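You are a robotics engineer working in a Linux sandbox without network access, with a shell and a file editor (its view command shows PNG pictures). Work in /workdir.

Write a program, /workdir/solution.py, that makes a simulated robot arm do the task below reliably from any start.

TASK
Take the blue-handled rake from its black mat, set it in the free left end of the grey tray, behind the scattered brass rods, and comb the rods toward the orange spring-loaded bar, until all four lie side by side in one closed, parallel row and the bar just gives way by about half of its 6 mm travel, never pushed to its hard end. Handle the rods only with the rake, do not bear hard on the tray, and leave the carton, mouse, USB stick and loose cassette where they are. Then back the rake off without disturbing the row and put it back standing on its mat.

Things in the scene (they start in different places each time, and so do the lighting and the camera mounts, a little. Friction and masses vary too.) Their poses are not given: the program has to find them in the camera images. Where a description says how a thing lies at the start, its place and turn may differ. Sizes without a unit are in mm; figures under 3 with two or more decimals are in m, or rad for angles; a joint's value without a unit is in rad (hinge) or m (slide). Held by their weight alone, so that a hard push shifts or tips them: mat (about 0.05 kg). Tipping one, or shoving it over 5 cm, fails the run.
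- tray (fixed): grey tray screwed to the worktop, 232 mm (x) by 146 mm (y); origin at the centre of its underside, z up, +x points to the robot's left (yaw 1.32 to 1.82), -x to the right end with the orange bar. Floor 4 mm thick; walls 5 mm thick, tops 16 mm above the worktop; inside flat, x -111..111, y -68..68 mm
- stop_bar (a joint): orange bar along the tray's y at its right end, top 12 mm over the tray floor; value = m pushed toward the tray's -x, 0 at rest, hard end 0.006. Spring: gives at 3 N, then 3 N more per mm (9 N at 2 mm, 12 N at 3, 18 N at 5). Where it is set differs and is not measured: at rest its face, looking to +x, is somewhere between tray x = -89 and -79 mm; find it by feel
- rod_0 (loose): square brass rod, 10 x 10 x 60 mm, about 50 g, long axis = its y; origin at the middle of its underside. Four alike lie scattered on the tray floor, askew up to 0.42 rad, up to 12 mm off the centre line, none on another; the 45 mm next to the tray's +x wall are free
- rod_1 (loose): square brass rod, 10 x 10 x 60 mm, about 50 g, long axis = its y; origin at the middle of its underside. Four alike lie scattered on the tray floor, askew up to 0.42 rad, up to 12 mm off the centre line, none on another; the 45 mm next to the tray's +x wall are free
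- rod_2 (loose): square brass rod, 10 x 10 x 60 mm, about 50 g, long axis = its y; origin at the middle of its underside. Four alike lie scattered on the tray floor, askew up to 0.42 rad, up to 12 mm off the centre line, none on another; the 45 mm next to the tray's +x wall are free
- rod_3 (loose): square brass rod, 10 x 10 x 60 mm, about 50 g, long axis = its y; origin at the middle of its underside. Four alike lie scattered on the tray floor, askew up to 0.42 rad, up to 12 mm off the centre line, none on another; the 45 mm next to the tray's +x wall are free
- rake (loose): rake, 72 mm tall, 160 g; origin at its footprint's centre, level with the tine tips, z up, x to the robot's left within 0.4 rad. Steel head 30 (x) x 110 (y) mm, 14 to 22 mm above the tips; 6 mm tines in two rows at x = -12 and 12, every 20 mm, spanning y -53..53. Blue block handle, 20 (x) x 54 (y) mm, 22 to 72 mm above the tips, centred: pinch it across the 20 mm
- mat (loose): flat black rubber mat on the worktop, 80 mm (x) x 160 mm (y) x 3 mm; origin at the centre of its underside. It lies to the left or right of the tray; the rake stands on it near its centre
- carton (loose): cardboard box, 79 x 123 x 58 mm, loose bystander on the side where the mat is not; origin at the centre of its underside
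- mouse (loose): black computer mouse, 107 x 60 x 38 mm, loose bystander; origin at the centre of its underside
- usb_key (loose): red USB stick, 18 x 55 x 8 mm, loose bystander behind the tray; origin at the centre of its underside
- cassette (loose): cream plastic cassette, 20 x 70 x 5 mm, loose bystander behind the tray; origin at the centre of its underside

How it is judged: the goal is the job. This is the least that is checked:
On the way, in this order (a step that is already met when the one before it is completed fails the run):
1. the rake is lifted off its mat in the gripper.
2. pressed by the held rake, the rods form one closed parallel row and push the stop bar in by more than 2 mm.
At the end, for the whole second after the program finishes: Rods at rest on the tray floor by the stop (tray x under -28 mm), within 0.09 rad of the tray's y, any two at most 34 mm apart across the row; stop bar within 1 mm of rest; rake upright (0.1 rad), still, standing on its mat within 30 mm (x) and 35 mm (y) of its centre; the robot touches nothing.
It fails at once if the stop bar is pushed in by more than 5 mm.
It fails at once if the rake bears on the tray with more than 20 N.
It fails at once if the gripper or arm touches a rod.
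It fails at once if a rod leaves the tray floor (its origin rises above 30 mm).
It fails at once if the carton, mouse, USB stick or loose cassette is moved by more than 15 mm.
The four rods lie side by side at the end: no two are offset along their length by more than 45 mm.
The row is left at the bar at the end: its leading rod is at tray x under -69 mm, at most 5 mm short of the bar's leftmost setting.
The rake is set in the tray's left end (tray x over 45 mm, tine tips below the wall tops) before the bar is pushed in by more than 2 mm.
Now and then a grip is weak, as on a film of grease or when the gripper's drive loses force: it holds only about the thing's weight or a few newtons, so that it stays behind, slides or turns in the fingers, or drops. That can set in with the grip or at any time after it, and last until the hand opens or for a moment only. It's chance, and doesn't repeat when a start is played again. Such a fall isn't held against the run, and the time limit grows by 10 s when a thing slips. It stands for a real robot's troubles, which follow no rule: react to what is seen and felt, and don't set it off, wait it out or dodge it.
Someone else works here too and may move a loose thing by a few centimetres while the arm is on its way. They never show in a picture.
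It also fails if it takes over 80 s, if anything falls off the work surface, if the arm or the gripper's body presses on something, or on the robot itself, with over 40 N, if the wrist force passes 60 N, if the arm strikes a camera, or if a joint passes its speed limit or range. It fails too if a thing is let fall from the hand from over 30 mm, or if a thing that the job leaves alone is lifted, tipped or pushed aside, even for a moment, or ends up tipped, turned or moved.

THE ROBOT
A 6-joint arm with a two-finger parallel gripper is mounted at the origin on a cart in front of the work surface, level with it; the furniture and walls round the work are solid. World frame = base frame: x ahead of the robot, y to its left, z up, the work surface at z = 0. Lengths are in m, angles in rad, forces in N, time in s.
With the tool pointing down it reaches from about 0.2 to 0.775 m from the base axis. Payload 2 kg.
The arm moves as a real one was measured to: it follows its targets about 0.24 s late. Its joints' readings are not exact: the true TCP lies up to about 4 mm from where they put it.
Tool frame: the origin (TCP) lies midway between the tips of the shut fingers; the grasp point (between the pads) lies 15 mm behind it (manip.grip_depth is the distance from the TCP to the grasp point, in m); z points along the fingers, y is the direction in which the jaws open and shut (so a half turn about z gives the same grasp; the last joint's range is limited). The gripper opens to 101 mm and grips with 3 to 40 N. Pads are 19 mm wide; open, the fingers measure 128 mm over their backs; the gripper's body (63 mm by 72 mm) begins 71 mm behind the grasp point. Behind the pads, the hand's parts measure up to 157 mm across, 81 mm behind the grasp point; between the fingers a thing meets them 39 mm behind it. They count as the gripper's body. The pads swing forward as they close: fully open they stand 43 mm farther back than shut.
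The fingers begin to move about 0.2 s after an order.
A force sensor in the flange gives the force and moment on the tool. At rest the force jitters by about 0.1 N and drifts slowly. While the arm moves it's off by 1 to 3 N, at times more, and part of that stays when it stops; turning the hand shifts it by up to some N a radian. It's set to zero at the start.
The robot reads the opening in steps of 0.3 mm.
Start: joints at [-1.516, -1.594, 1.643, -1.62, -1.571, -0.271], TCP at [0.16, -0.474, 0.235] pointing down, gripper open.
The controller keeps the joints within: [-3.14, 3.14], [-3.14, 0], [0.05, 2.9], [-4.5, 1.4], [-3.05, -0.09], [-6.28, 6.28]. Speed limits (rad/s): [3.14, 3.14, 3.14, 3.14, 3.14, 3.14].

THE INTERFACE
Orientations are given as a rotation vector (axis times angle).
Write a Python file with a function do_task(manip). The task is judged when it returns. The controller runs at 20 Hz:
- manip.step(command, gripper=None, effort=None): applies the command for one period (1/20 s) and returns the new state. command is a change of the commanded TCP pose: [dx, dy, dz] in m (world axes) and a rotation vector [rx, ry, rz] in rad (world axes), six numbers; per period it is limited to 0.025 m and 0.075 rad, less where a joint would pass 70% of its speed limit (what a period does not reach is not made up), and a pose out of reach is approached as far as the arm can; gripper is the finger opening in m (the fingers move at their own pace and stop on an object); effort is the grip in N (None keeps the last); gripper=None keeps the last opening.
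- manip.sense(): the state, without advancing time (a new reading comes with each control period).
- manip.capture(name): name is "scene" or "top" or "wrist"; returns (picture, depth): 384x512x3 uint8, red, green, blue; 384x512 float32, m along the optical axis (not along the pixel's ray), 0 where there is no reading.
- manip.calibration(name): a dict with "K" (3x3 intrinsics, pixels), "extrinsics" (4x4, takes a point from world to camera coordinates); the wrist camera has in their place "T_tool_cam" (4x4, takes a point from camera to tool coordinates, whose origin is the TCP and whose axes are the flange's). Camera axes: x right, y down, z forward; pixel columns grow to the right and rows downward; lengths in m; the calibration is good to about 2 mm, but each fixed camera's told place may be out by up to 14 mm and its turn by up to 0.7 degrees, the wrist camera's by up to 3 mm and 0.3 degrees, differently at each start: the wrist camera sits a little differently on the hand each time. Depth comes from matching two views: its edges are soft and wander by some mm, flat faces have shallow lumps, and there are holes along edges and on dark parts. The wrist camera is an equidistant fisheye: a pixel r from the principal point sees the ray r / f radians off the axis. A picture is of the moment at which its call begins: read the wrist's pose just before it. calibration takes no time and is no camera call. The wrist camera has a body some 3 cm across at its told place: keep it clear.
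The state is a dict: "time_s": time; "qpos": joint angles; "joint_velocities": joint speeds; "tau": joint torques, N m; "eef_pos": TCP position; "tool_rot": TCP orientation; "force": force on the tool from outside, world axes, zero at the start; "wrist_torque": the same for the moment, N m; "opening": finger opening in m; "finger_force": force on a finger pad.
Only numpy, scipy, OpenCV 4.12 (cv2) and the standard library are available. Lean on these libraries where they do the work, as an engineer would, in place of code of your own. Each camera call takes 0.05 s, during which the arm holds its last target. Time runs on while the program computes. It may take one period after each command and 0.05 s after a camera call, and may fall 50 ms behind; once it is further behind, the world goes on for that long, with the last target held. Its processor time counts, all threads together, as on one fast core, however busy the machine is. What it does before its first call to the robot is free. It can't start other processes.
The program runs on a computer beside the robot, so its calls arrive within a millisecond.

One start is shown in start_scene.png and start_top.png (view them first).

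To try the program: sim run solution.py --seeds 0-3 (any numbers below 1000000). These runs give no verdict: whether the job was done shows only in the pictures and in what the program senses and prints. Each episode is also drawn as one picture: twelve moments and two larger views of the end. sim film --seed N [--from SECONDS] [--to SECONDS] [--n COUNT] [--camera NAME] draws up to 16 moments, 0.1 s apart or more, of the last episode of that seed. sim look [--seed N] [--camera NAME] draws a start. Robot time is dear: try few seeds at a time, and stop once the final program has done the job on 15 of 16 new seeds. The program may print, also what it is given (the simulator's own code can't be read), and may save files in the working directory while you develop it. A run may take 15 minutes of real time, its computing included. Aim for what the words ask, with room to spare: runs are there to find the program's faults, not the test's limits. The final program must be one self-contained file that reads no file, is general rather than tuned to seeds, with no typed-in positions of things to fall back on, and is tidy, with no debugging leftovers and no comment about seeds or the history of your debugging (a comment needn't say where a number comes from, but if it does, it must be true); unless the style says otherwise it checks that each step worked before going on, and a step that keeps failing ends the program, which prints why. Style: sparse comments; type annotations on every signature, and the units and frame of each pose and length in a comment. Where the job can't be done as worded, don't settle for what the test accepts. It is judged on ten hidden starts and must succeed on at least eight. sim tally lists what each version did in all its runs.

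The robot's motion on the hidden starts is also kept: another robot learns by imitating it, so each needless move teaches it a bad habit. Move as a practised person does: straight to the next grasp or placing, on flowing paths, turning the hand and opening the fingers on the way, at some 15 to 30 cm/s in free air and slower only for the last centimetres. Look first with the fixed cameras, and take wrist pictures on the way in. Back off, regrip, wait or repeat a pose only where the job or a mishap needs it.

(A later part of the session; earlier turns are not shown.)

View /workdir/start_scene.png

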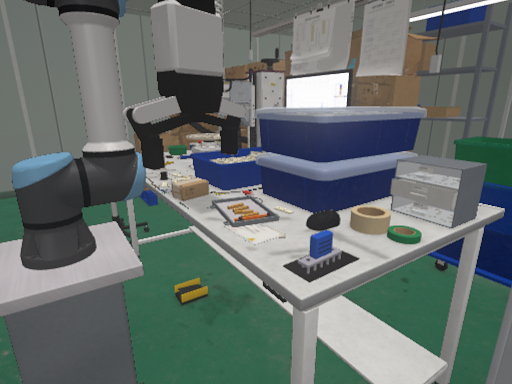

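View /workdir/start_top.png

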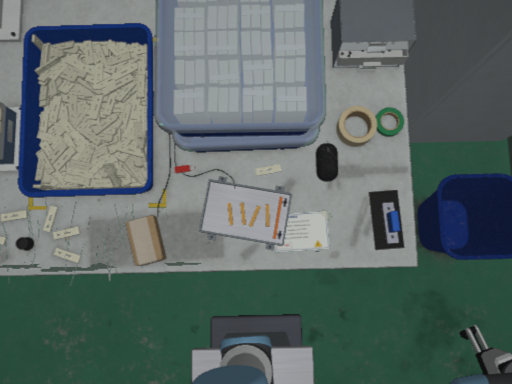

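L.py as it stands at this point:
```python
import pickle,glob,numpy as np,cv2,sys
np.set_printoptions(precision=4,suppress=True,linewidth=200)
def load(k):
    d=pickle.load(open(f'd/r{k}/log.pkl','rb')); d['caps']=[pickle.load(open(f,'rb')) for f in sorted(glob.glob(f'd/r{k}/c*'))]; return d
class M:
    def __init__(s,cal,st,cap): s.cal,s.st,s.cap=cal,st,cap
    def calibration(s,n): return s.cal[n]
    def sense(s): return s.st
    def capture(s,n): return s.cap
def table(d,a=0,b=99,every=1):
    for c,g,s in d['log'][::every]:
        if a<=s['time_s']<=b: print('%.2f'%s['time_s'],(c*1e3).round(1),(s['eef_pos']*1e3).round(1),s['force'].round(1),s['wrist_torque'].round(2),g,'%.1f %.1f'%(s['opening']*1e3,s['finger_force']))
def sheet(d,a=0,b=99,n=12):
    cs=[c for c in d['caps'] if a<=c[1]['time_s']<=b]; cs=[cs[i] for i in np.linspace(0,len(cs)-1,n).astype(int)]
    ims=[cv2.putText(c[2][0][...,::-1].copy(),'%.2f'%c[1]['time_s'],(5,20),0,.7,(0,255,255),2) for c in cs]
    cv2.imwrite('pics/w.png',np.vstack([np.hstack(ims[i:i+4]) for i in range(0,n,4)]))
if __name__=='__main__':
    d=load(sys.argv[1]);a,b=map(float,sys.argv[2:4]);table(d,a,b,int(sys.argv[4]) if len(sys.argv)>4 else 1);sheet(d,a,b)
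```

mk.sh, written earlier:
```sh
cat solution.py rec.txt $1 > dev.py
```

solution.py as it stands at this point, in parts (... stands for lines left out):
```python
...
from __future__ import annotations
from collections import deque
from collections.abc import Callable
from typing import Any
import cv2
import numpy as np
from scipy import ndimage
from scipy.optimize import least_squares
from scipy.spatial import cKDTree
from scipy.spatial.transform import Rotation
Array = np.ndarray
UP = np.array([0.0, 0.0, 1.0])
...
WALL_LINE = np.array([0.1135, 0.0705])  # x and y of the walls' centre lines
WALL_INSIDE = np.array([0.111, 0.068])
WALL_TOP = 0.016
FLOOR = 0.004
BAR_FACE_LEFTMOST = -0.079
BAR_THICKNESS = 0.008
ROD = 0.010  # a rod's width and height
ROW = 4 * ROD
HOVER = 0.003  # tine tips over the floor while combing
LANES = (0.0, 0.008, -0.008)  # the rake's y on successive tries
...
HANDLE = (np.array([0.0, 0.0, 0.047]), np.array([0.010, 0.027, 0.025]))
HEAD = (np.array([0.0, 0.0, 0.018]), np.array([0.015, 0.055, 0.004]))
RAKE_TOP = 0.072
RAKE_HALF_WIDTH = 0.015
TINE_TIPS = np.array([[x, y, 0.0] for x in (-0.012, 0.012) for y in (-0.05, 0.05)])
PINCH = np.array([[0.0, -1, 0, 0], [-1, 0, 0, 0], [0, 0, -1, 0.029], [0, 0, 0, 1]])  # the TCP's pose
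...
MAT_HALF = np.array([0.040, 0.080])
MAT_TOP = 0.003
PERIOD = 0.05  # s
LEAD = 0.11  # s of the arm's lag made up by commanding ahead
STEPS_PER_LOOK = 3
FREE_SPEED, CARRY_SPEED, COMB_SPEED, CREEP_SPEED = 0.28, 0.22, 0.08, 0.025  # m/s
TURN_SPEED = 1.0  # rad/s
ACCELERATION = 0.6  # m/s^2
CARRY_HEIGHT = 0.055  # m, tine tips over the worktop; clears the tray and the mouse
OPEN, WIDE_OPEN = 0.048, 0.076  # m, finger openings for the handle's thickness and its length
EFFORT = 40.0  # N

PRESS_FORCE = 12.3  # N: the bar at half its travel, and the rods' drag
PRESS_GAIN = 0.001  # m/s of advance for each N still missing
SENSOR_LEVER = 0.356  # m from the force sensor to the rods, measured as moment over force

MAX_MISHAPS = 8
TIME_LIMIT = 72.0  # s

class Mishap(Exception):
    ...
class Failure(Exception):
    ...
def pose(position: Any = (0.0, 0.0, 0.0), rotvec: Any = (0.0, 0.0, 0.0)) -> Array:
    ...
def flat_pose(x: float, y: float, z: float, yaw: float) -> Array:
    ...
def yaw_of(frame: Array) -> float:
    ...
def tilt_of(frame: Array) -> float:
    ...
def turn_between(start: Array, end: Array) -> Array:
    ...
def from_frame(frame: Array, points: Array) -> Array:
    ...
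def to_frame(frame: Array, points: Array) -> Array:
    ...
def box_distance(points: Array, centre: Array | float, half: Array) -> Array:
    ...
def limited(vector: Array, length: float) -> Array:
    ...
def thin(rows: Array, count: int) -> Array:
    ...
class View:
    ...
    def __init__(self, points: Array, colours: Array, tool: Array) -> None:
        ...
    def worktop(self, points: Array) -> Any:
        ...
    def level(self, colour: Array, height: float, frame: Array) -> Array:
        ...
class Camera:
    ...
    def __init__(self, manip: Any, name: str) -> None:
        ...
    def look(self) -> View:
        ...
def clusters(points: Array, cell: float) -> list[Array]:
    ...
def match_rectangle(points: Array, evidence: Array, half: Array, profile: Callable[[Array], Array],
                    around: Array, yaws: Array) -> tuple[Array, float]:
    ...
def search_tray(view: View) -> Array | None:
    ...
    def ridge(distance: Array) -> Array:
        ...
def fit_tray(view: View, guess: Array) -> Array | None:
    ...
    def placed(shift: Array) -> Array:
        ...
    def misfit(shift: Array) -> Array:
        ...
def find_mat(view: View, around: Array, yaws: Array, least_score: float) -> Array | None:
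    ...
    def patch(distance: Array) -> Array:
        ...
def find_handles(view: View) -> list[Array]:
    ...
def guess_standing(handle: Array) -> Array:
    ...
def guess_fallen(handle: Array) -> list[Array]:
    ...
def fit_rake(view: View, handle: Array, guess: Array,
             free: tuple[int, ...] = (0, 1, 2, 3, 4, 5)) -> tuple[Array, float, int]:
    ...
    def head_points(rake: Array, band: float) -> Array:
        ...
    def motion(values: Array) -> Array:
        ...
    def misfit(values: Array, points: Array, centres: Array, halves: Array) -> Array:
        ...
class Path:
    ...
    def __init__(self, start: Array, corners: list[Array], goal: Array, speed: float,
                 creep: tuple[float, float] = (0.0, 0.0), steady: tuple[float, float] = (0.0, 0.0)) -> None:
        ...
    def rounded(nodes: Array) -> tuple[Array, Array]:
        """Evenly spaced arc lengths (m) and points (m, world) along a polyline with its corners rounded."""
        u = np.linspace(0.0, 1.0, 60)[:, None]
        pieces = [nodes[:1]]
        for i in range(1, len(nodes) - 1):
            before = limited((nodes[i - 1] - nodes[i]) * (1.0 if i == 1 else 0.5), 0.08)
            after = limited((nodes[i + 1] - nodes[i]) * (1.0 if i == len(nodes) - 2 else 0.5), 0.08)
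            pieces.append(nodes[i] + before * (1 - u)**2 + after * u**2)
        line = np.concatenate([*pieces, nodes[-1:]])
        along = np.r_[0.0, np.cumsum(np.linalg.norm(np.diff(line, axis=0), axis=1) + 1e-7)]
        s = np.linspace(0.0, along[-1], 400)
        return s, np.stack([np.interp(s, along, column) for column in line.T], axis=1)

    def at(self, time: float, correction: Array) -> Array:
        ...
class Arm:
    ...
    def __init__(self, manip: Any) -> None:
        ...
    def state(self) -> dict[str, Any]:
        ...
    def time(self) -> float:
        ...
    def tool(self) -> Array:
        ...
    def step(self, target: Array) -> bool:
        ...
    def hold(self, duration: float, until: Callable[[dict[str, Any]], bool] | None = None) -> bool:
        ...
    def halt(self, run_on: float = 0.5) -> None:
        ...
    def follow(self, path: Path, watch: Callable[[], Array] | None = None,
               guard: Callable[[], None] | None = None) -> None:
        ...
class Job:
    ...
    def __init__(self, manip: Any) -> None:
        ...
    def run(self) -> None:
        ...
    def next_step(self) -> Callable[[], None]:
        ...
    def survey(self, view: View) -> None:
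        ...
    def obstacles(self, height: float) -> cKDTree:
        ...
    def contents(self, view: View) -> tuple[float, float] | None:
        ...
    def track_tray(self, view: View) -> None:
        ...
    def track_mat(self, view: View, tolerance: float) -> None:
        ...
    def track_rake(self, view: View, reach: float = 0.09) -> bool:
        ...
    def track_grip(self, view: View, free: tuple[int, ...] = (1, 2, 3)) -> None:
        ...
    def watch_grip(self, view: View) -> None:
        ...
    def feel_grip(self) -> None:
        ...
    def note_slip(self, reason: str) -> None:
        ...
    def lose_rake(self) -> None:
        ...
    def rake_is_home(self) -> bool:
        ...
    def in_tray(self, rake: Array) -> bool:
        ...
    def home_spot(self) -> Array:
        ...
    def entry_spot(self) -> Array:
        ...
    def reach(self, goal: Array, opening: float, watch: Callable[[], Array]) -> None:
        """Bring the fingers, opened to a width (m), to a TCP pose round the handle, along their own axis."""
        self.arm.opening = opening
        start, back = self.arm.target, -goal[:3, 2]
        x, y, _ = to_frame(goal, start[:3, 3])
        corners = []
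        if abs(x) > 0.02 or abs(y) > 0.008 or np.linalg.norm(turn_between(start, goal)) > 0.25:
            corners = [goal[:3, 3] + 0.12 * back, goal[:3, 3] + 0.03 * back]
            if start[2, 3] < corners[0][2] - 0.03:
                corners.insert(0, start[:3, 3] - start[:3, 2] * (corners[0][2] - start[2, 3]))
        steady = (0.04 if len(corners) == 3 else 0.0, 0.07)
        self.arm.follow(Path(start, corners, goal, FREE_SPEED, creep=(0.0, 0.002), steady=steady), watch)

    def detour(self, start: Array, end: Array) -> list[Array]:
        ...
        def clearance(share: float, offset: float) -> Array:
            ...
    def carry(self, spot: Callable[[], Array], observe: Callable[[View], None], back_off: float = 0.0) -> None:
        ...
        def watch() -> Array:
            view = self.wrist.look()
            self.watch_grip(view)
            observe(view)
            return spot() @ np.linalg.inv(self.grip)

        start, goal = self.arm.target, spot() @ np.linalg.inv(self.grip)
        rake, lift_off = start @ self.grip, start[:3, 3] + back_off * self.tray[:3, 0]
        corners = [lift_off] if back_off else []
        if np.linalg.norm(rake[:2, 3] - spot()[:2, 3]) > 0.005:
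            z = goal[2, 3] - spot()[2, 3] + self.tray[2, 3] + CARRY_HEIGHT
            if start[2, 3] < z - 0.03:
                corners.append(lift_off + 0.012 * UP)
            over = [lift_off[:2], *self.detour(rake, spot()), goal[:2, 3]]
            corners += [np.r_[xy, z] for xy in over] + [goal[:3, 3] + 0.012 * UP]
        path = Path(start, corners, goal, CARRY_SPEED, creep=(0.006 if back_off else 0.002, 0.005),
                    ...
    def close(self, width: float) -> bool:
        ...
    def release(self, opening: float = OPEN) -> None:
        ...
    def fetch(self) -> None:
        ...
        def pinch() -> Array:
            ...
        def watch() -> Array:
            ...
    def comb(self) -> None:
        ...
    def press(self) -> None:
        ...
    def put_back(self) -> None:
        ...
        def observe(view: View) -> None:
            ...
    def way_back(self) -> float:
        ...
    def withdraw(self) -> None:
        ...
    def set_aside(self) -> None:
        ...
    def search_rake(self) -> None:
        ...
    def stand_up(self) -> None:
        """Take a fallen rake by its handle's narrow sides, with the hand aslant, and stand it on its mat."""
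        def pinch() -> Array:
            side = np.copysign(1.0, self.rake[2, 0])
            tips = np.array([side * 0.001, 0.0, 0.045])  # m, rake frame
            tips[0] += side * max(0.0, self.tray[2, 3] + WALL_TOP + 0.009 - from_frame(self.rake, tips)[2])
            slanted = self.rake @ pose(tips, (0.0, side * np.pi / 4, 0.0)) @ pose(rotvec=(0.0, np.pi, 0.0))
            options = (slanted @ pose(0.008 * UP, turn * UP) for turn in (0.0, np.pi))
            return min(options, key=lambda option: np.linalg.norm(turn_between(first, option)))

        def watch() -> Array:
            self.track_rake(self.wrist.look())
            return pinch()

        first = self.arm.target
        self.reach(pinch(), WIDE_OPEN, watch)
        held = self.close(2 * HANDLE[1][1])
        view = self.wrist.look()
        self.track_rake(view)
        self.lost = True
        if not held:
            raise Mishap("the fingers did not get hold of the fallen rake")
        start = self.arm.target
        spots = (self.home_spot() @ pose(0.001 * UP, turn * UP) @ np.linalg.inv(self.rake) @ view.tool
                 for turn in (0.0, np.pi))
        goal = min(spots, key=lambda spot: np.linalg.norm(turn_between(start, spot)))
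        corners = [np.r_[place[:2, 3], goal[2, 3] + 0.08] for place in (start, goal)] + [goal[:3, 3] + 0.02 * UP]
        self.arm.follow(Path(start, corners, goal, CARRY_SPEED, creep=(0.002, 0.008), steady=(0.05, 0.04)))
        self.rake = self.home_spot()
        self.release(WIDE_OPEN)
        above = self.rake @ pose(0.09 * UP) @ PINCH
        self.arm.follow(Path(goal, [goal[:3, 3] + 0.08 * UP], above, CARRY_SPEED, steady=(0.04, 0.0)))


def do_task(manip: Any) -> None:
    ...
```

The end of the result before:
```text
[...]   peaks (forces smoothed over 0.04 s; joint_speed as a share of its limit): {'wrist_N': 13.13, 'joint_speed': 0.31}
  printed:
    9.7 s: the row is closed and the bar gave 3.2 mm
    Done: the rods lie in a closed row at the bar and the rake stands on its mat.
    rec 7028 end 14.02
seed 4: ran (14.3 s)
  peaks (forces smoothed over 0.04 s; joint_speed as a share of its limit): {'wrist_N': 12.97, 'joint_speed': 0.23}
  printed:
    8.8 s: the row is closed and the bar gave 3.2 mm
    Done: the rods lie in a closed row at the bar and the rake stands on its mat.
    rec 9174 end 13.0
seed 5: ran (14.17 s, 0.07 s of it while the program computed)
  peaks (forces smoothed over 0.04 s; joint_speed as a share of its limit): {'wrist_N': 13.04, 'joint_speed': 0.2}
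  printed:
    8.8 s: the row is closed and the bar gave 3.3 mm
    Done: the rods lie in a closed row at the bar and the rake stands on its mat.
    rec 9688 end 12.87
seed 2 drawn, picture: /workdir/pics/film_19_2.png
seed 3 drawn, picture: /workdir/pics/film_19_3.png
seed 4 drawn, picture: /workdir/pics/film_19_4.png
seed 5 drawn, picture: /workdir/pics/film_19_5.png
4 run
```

```bash
cd /workdir; cat > pl.py <<'E'
from L import *
from scipy.spatial.transform import Rotation as R
def panel(curves,xr,yr,w,h,title,gx,gy):
    im=np.full((h,w,3),255,'u1')
    f=lambda x,y:np.c_[(np.atleast_1d(x)-xr[0])/(xr[1]-xr[0])*w,h-(np.atleast_1d(y)-yr[0])/(yr[1]-yr[0])*h].astype('i4')
    for x in np.arange(np.ceil(xr[0]/gx)*gx,xr[1],gx): cv2.polylines(im,[f([x,x],yr)],0,(225,)*3)
    for y in np.arange(np.ceil(yr[0]/gy)*gy,yr[1],gy): cv2.polylines(im,[f(xr,[y,y])],0,(225,)*3 if abs(y)>1e-6 else (150,)*3)
    for x,y,c in curves: cv2.polylines(im,[f(x,y)],0,c,1,cv2.LINE_AA)
    cv2.rectangle(im,(0,0),(w-1,h-1),(0,0,0));return cv2.putText(im,title,(5,15),0,.5,(0,0,0))
rows=[]
for k in sys.argv[1:]:
    d=load(k);t=np.array([s['time_s'] for c,g,s in d['log']]);c=np.array([c for c,g,s in d['log']]);a=np.array([s['eef_pos'] for c,g,s in d['log']])
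    F=np.array([s['force'] for c,g,s in d['log']]);o=np.array([s['opening'] for c,g,s in d['log']])
    r=R.from_rotvec([s['tool_rot'] for c,g,s in d['log']]); w=(r[1:]*r[:-1].inv()).magnitude()/np.diff(t)
    v=np.linalg.norm(np.diff(a,axis=0),axis=1)/np.diff(t)
    rows.append(np.hstack([np.vstack([panel([(-c[:,1],c[:,2],(0,160,255)),(-a[:,1],a[:,2],(255,0,0))],(-.42,.42),(0,.2),840,200,k+' z vs -y',.05,.05),panel([(-c[:,1],c[:,0],(0,160,255)),(-a[:,1],a[:,0],(255,0,0))],(-.42,.42),(.36,.56),840,200,'x vs -y',.05,.05)]),
      np.vstack([panel([(t[1:],v,(255,0,0)),(t[1:],w/5,(0,150,0)),(t,o*3,(0,0,255))],(0,t[-1]),(0,.35),1000,200,'speed, turn/5, opening*3  T=%.1f'%t[-1],1,.05),panel([(t,F[:,i],col) for i,col in enumerate([(0,0,255),(0,150,0),(255,0,0)])],(0,t[-1]),(-6,18),1000,200,'force',1,3)])]))
cv2.imwrite('pics/p.png',np.vstack(rows))
E
python3 pl.py 6329 7028 9174 9688
```

View /workdir/pics/p.png

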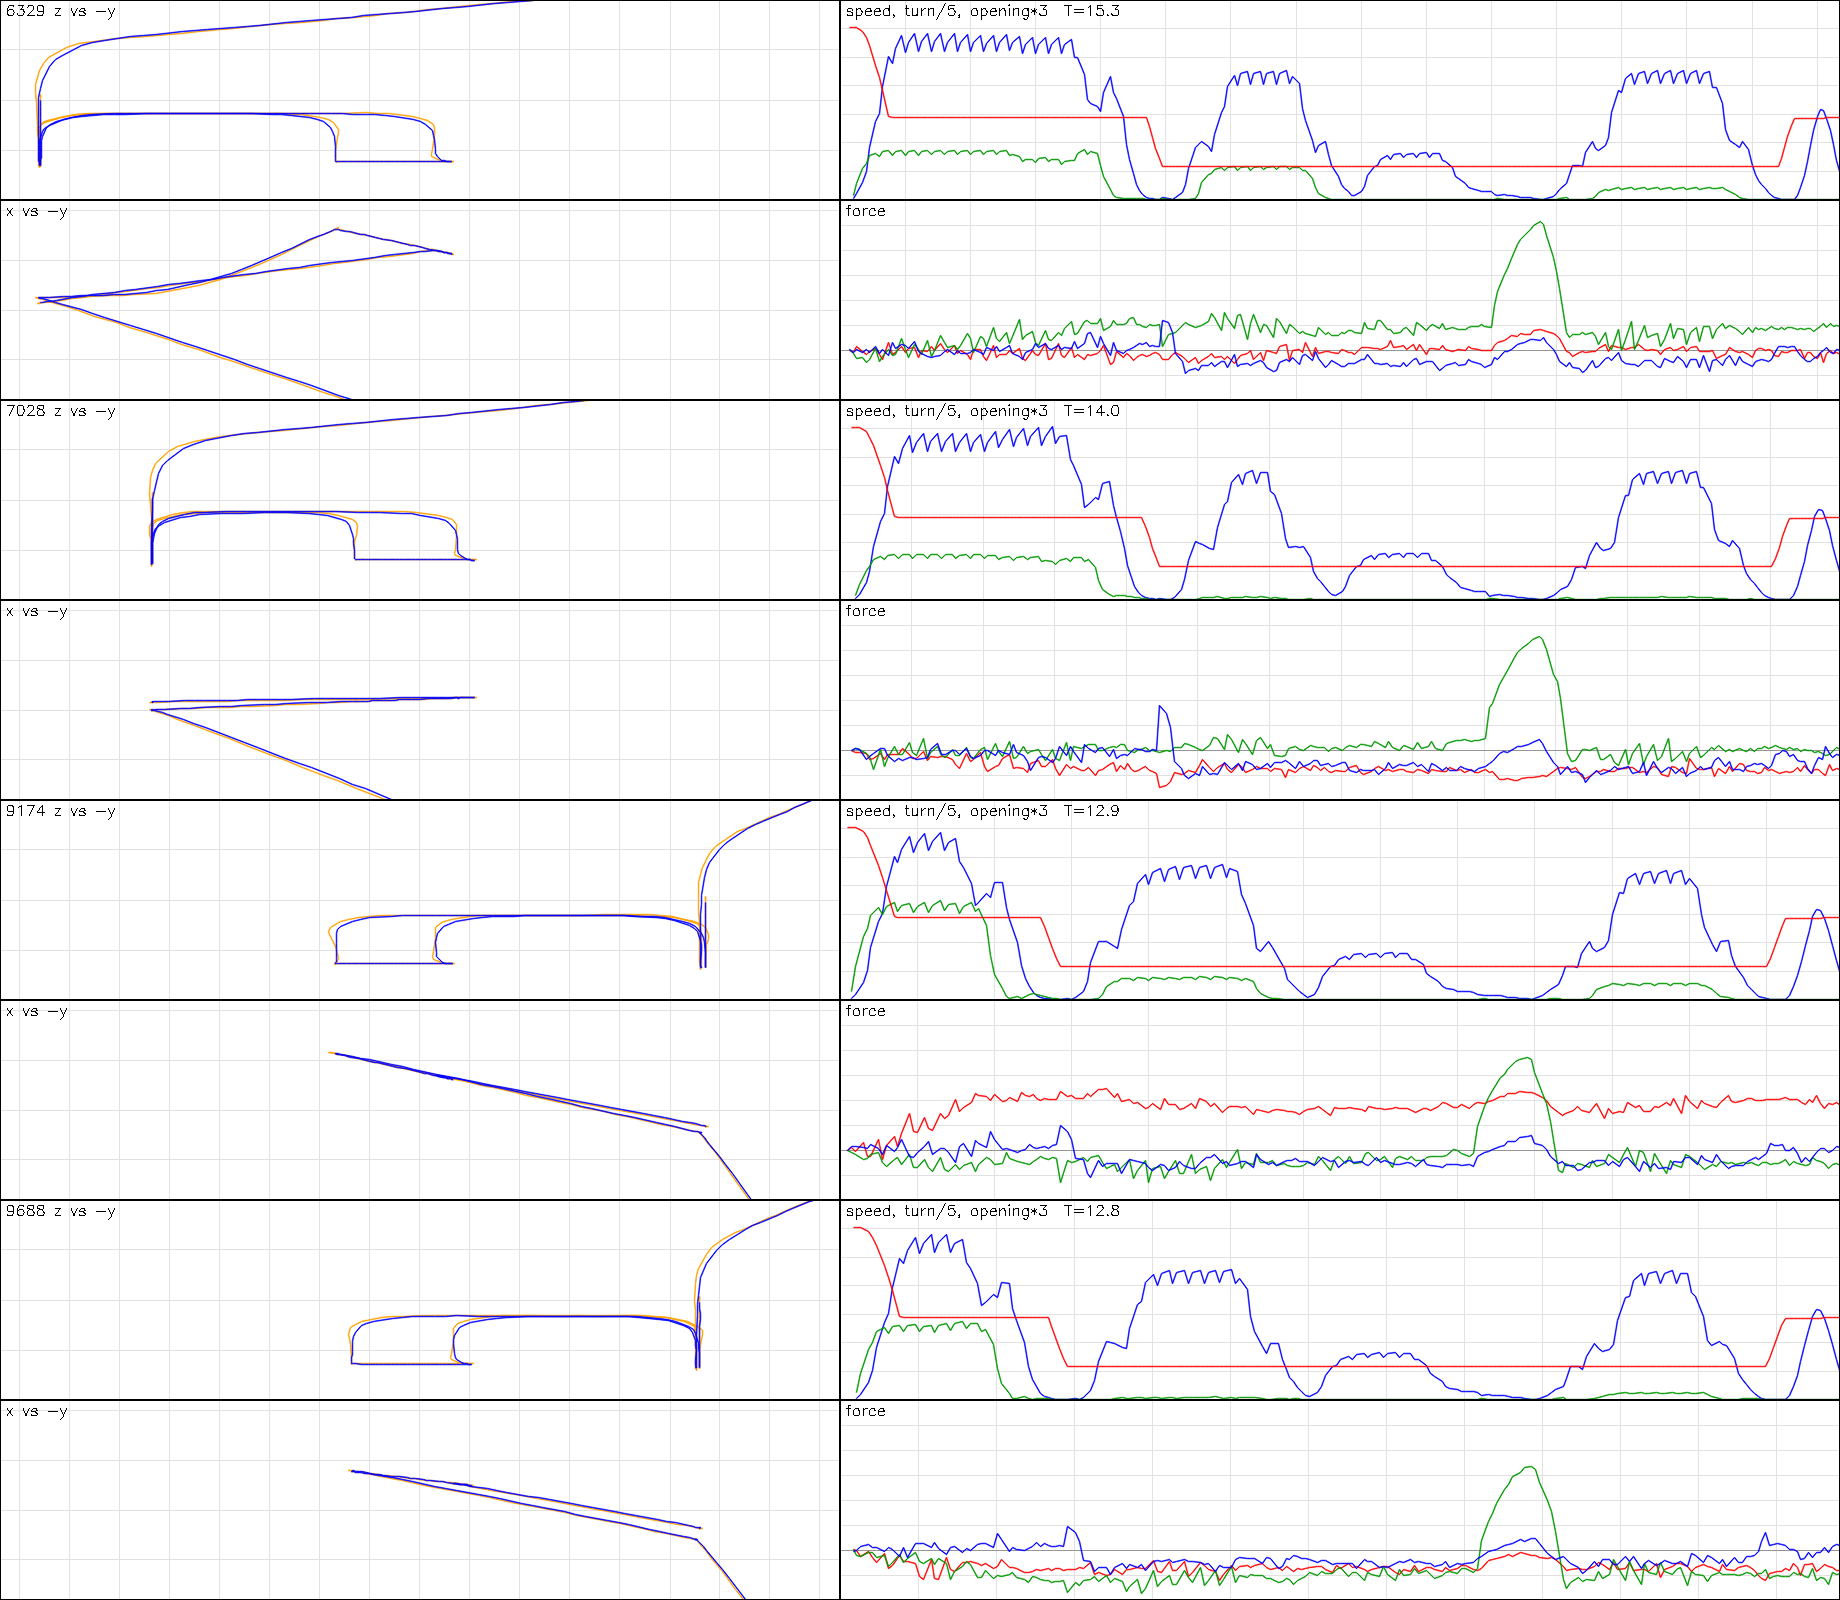

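```bash
cd /workdir; python3 - <<'E'
s=open('solution.py').read()
def rep(a,b):
    global s
    assert s.count(a)==1,a
    s=s.replace(a,b)
rep("""            before = limited((nodes[i - 1] - nodes[i]) * (1.0 if i == 1 else 0.5), 0.08)
            after = limited((nodes[i + 1] - nodes[i]) * (1.0 if i == len(nodes) - 2 else 0.5), 0.08)
            pieces.append(nodes[i] + before * (1 - u)**2 + after * u**2)
""","""            pieces.append(nodes[i] - cuts[i - 1, 1] * legs[i - 1] * (1 - u)**2 + cuts[i, 0] * legs[i] * u**2)
""")
rep("""        u = np.linspace(0.0, 1.0, 60)[:, None]
""","""        legs = np.diff(nodes, axis=0)
        lengths = np.linalg.norm(legs, axis=1) + 1e-9
        radii = np.r_[0.0, np.minimum(1.4 * np.minimum(lengths[:-1], lengths[1:]), 0.085), 0.0]
        cuts = np.c_[radii[:-1], radii[1:]] / lengths[:, None]  # the share of each leg's ends that is rounded
        cuts *= 0.85 / cuts.sum(axis=1, keepdims=True).clip(0.85)
        u = np.linspace(0.0, 1.0, 60)[:, None]
""")
rep("""            corners = [goal[:3, 3] + 0.12 * back, goal[:3, 3] + 0.03 * back]
""","""            corners = [goal[:3, 3] + 0.125 * back]
""")
rep("len(corners) == 3","len(corners) == 2")
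rep("""            if start[2, 3] < z - 0.03:
                corners.append(lift_off + 0.012 * UP)
            over = [lift_off[:2], *self.detour(rake, spot()), goal[:2, 3]]
            corners += [np.r_[xy, z] for xy in over] + [goal[:3, 3] + 0.012 * UP]
""","""            over = [*self.detour(rake, spot()), goal[:2, 3]]
            if start[2, 3] < z - 0.006:
                over.insert(0, lift_off[:2])
            corners += [np.r_[xy, z] for xy in over]
""")
rep("for place in (start, goal)] + [goal[:3, 3] + 0.02 * UP]","for place in (start, goal)]")
rep("PRESS_FORCE = 12.3","PRESS_FORCE = 12.0")
open('solution.py','w').write(s)
E
cat > ev.py <<'E'
from L import *
from solution import *
tiles=[]
for k in sys.argv[1:]:
    d=load(k); n,s,cap=d['caps'][0]; v=Camera(M(d['cal'],s,cap),'top').look(); tr=search_tray(v); c=Camera(M(d['cal'],s,cap),'wrist')
    rows=[];last=None
    tq=max(np.linalg.norm(s['wrist_torque'][:2]) for _,_,s in d['log'])
    for n,s,cap in d['caps'][1:]:
        if n!='wrist': continue
        c.manip=M(d['cal'],s,cap); v=c.look(); t=fit_tray(v,tr)
        if t is None: continue
        tr=t; b=v.level(v.brass,.014,tr); b=b[box_distance(b[:,:2],0,WALL_INSIDE)<0]; o=v.level(v.orange,.016,tr); o=o[box_distance(o[:,:2],0,WALL_INSIDE)<0]
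        if len(b)>500 and len(o)>100: last=(s['time_s'],np.ptp(np.percentile(b[:,0],[.7,99.3])),np.percentile(b[:,0],.7)-np.median(o[:,0])-.004,np.ptp(np.percentile(b[:,1],[.5,99.5]))-.06,np.median(o[:,0])+.004); img=cap[0]
    n,s,cap=d['caps'][-1]; c.manip=M(d['cal'],s,cap); v=c.look(); h=max(find_handles(v),key=len); r,e,sup=fit_rake(v,h,guess_standing(h)); m=find_mat(v,r[:3,3],yaw_of(r)+np.linspace(-.3,.3,13),.3)
    print(k,'T %.1f'%s['time_s'],'peak push %.1f'%(tq/.356),'row@%.1f w %.1f gap %.1f stagger %.0f bar %.1f'%(last[0],*(1e3*np.array(last[1:]))),'rake in mat',(to_frame(m,r[:3,3])*1e3).round(0),'tilt %.3f'%tilt_of(r),'tray',tr[:2,3].round(3),round(yaw_of(tr),2),'mat',m[:2,3].round(3))
    tiles.append(cv2.putText(np.hstack([img[40:290,170:],cap[0][40:290,200:350]])[...,::-1].copy(),k,(5,20),0,.7,(0,255,255),2))
while len(tiles)%4: tiles.append(0*tiles[0])
cv2.imwrite('pics/e.png',np.vstack([np.hstack(tiles[i:i+4]) for i in range(0,len(tiles),4)]))
E
cat > go.sh <<'E'
sh mk.sh $2; sim run dev.py --seeds $1 | grep -v -e drawn -e printed: | sed 's/peaks (forces.*limit)//' | tee out.txt; python3 ev.py $(grep '^ *rec' out.txt | awk '{print $2}')
E
sh go.sh 6-13
```

View /workdir/pics/e.png

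```text
seed 6: ran (13.92 s, 0.12 s of it while the program computed)
  : {'wrist_N': 12.6, 'joint_speed': 0.28}
    9.0 s: the row is closed and the bar gave 3.2 mm
    Done: the rods lie in a closed row at the bar and the rake stands on its mat.
    rec 8415 end 12.57
seed 7: ran (13.95 s)
  : {'wrist_N': 12.44, 'joint_speed': 0.29}
    9.0 s: the row is closed and the bar gave 3.3 mm
    Done: the rods lie in a closed row at the bar and the rake stands on its mat.
    rec 8906 end 12.65
seed 8: ran (14.93 s, 0.08 s of it while the program computed)
  : {'wrist_N': 12.63, 'joint_speed': 0.19}
    9.1 s: the row is closed and the bar gave 3.0 mm
    Done: the rods lie in a closed row at the bar and the rake stands on its mat.
    rec 1399 end 13.63
seed 9: ran (14.41 s, 0.06 s of it while the program computed)
  : {'wrist_N': 12.78, 'joint_speed': 0.18}
    8.9 s: the row is closed and the bar gave 3.1 mm
    Done: the rods lie in a closed row at the bar and the rake stands on its mat.
    rec 1146 end 13.11
seed 10: ran (15.47 s, 0.12 s of it while the program computed)
  : {'wrist_N': 12.75, 'joint_speed': 0.32}
    9.9 s: the row is closed and the bar gave 3.1 mm
    Done: the rods lie in a closed row at the bar and the rake stands on its mat.
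    rec 476 end 14.12
seed 11: ran (4.6 s, 0.05 s of it while the program computed)
  : {'wrist_N': 2.39, 'joint_speed': 0.21}
    Stopped: there is no room for the rake behind the rods
    rec 5409 end 3.3
seed 12: ran (14.25 s, 0.05 s of it while the program computed)
  : {'wrist_N': 12.77, 'joint_speed': 0.21}
    8.8 s: the row is closed and the bar gave 3.3 mm
    Done: the rods lie in a closed row at the bar and the rake stands on its mat.
    rec 3927 end 12.9
seed 13: ran (14.15 s, 0.05 s of it while the program computed)
  : {'wrist_N': 12.57, 'joint_speed': 0.2}
    8.8 s: the row is closed and the bar gave 3.0 mm
    Done: the rods lie in a closed row at the bar and the rake stands on its mat.
    rec 1674 end 12.8
8 run
8415 T 12.5 peak push 12.6 row@10.3 w 39.8 gap -0.6 stagger 13 bar -78.6 rake in mat [0. 0. 2.] tilt 0.013 tray [ 0.519 -0.003] 1.5 mat [0.499 0.199]
8906 T 12.6 peak push 12.6 row@10.3 w 45.9 gap -7.9 stagger 40 bar -84.1 rake in mat [-4.  0.  3.] tilt 0.004 tray [0.509 0.024] 1.43 mat [0.467 0.23 ]
1399 T 13.6 peak push 12.6 row@11.1 w 38.1 gap 1.3 stagger 16 bar -80.9 rake in mat [0. 0. 3.] tilt 0.002 tray [0.526 0.045] 1.7 mat [ 0.484 -0.362]
1146 T 13.1 peak push 12.6 row@10.9 w 39.0 gap 0.6 stagger 4 bar -82.3 rake in mat [-0. -4.  2.] tilt 0.022 tray [ 0.504 -0.024] 1.71 mat [ 0.469 -0.378]
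476 T 14.1 peak push 12.8 row@11.3 w 40.0 gap -1.2 stagger 6 bar -82.6 rake in mat [ 4. -0.  3.] tilt 0.017 tray [0.484 0.032] 1.39 mat [0.454 0.356]
Traceback (most recent call last):
  File "/workdir/ev.py", line 15, in <module>
    print(k,'T %.1f'%s['time_s'],'peak push %.1f'%(tq/.356),'row@%.1f w %.1f gap %.1f stagger %.0f bar %.1f'%(last[0],*(1e3*np.array(last[1:]))),'rake in mat',(to_frame(m,r[:3,3])*1e3).round(0),'tilt %.3f'%tilt_of(r),'tray',tr[:2,3].round(3),round(yaw_of(tr),2),'mat',m[:2,3].round(3))
                                                                                                              ~~~~^^^
TypeError: 'NoneType' object is not subscriptable
```

```text
The path /workdir/pics/e.png does not exist. Please provide a valid path.
```

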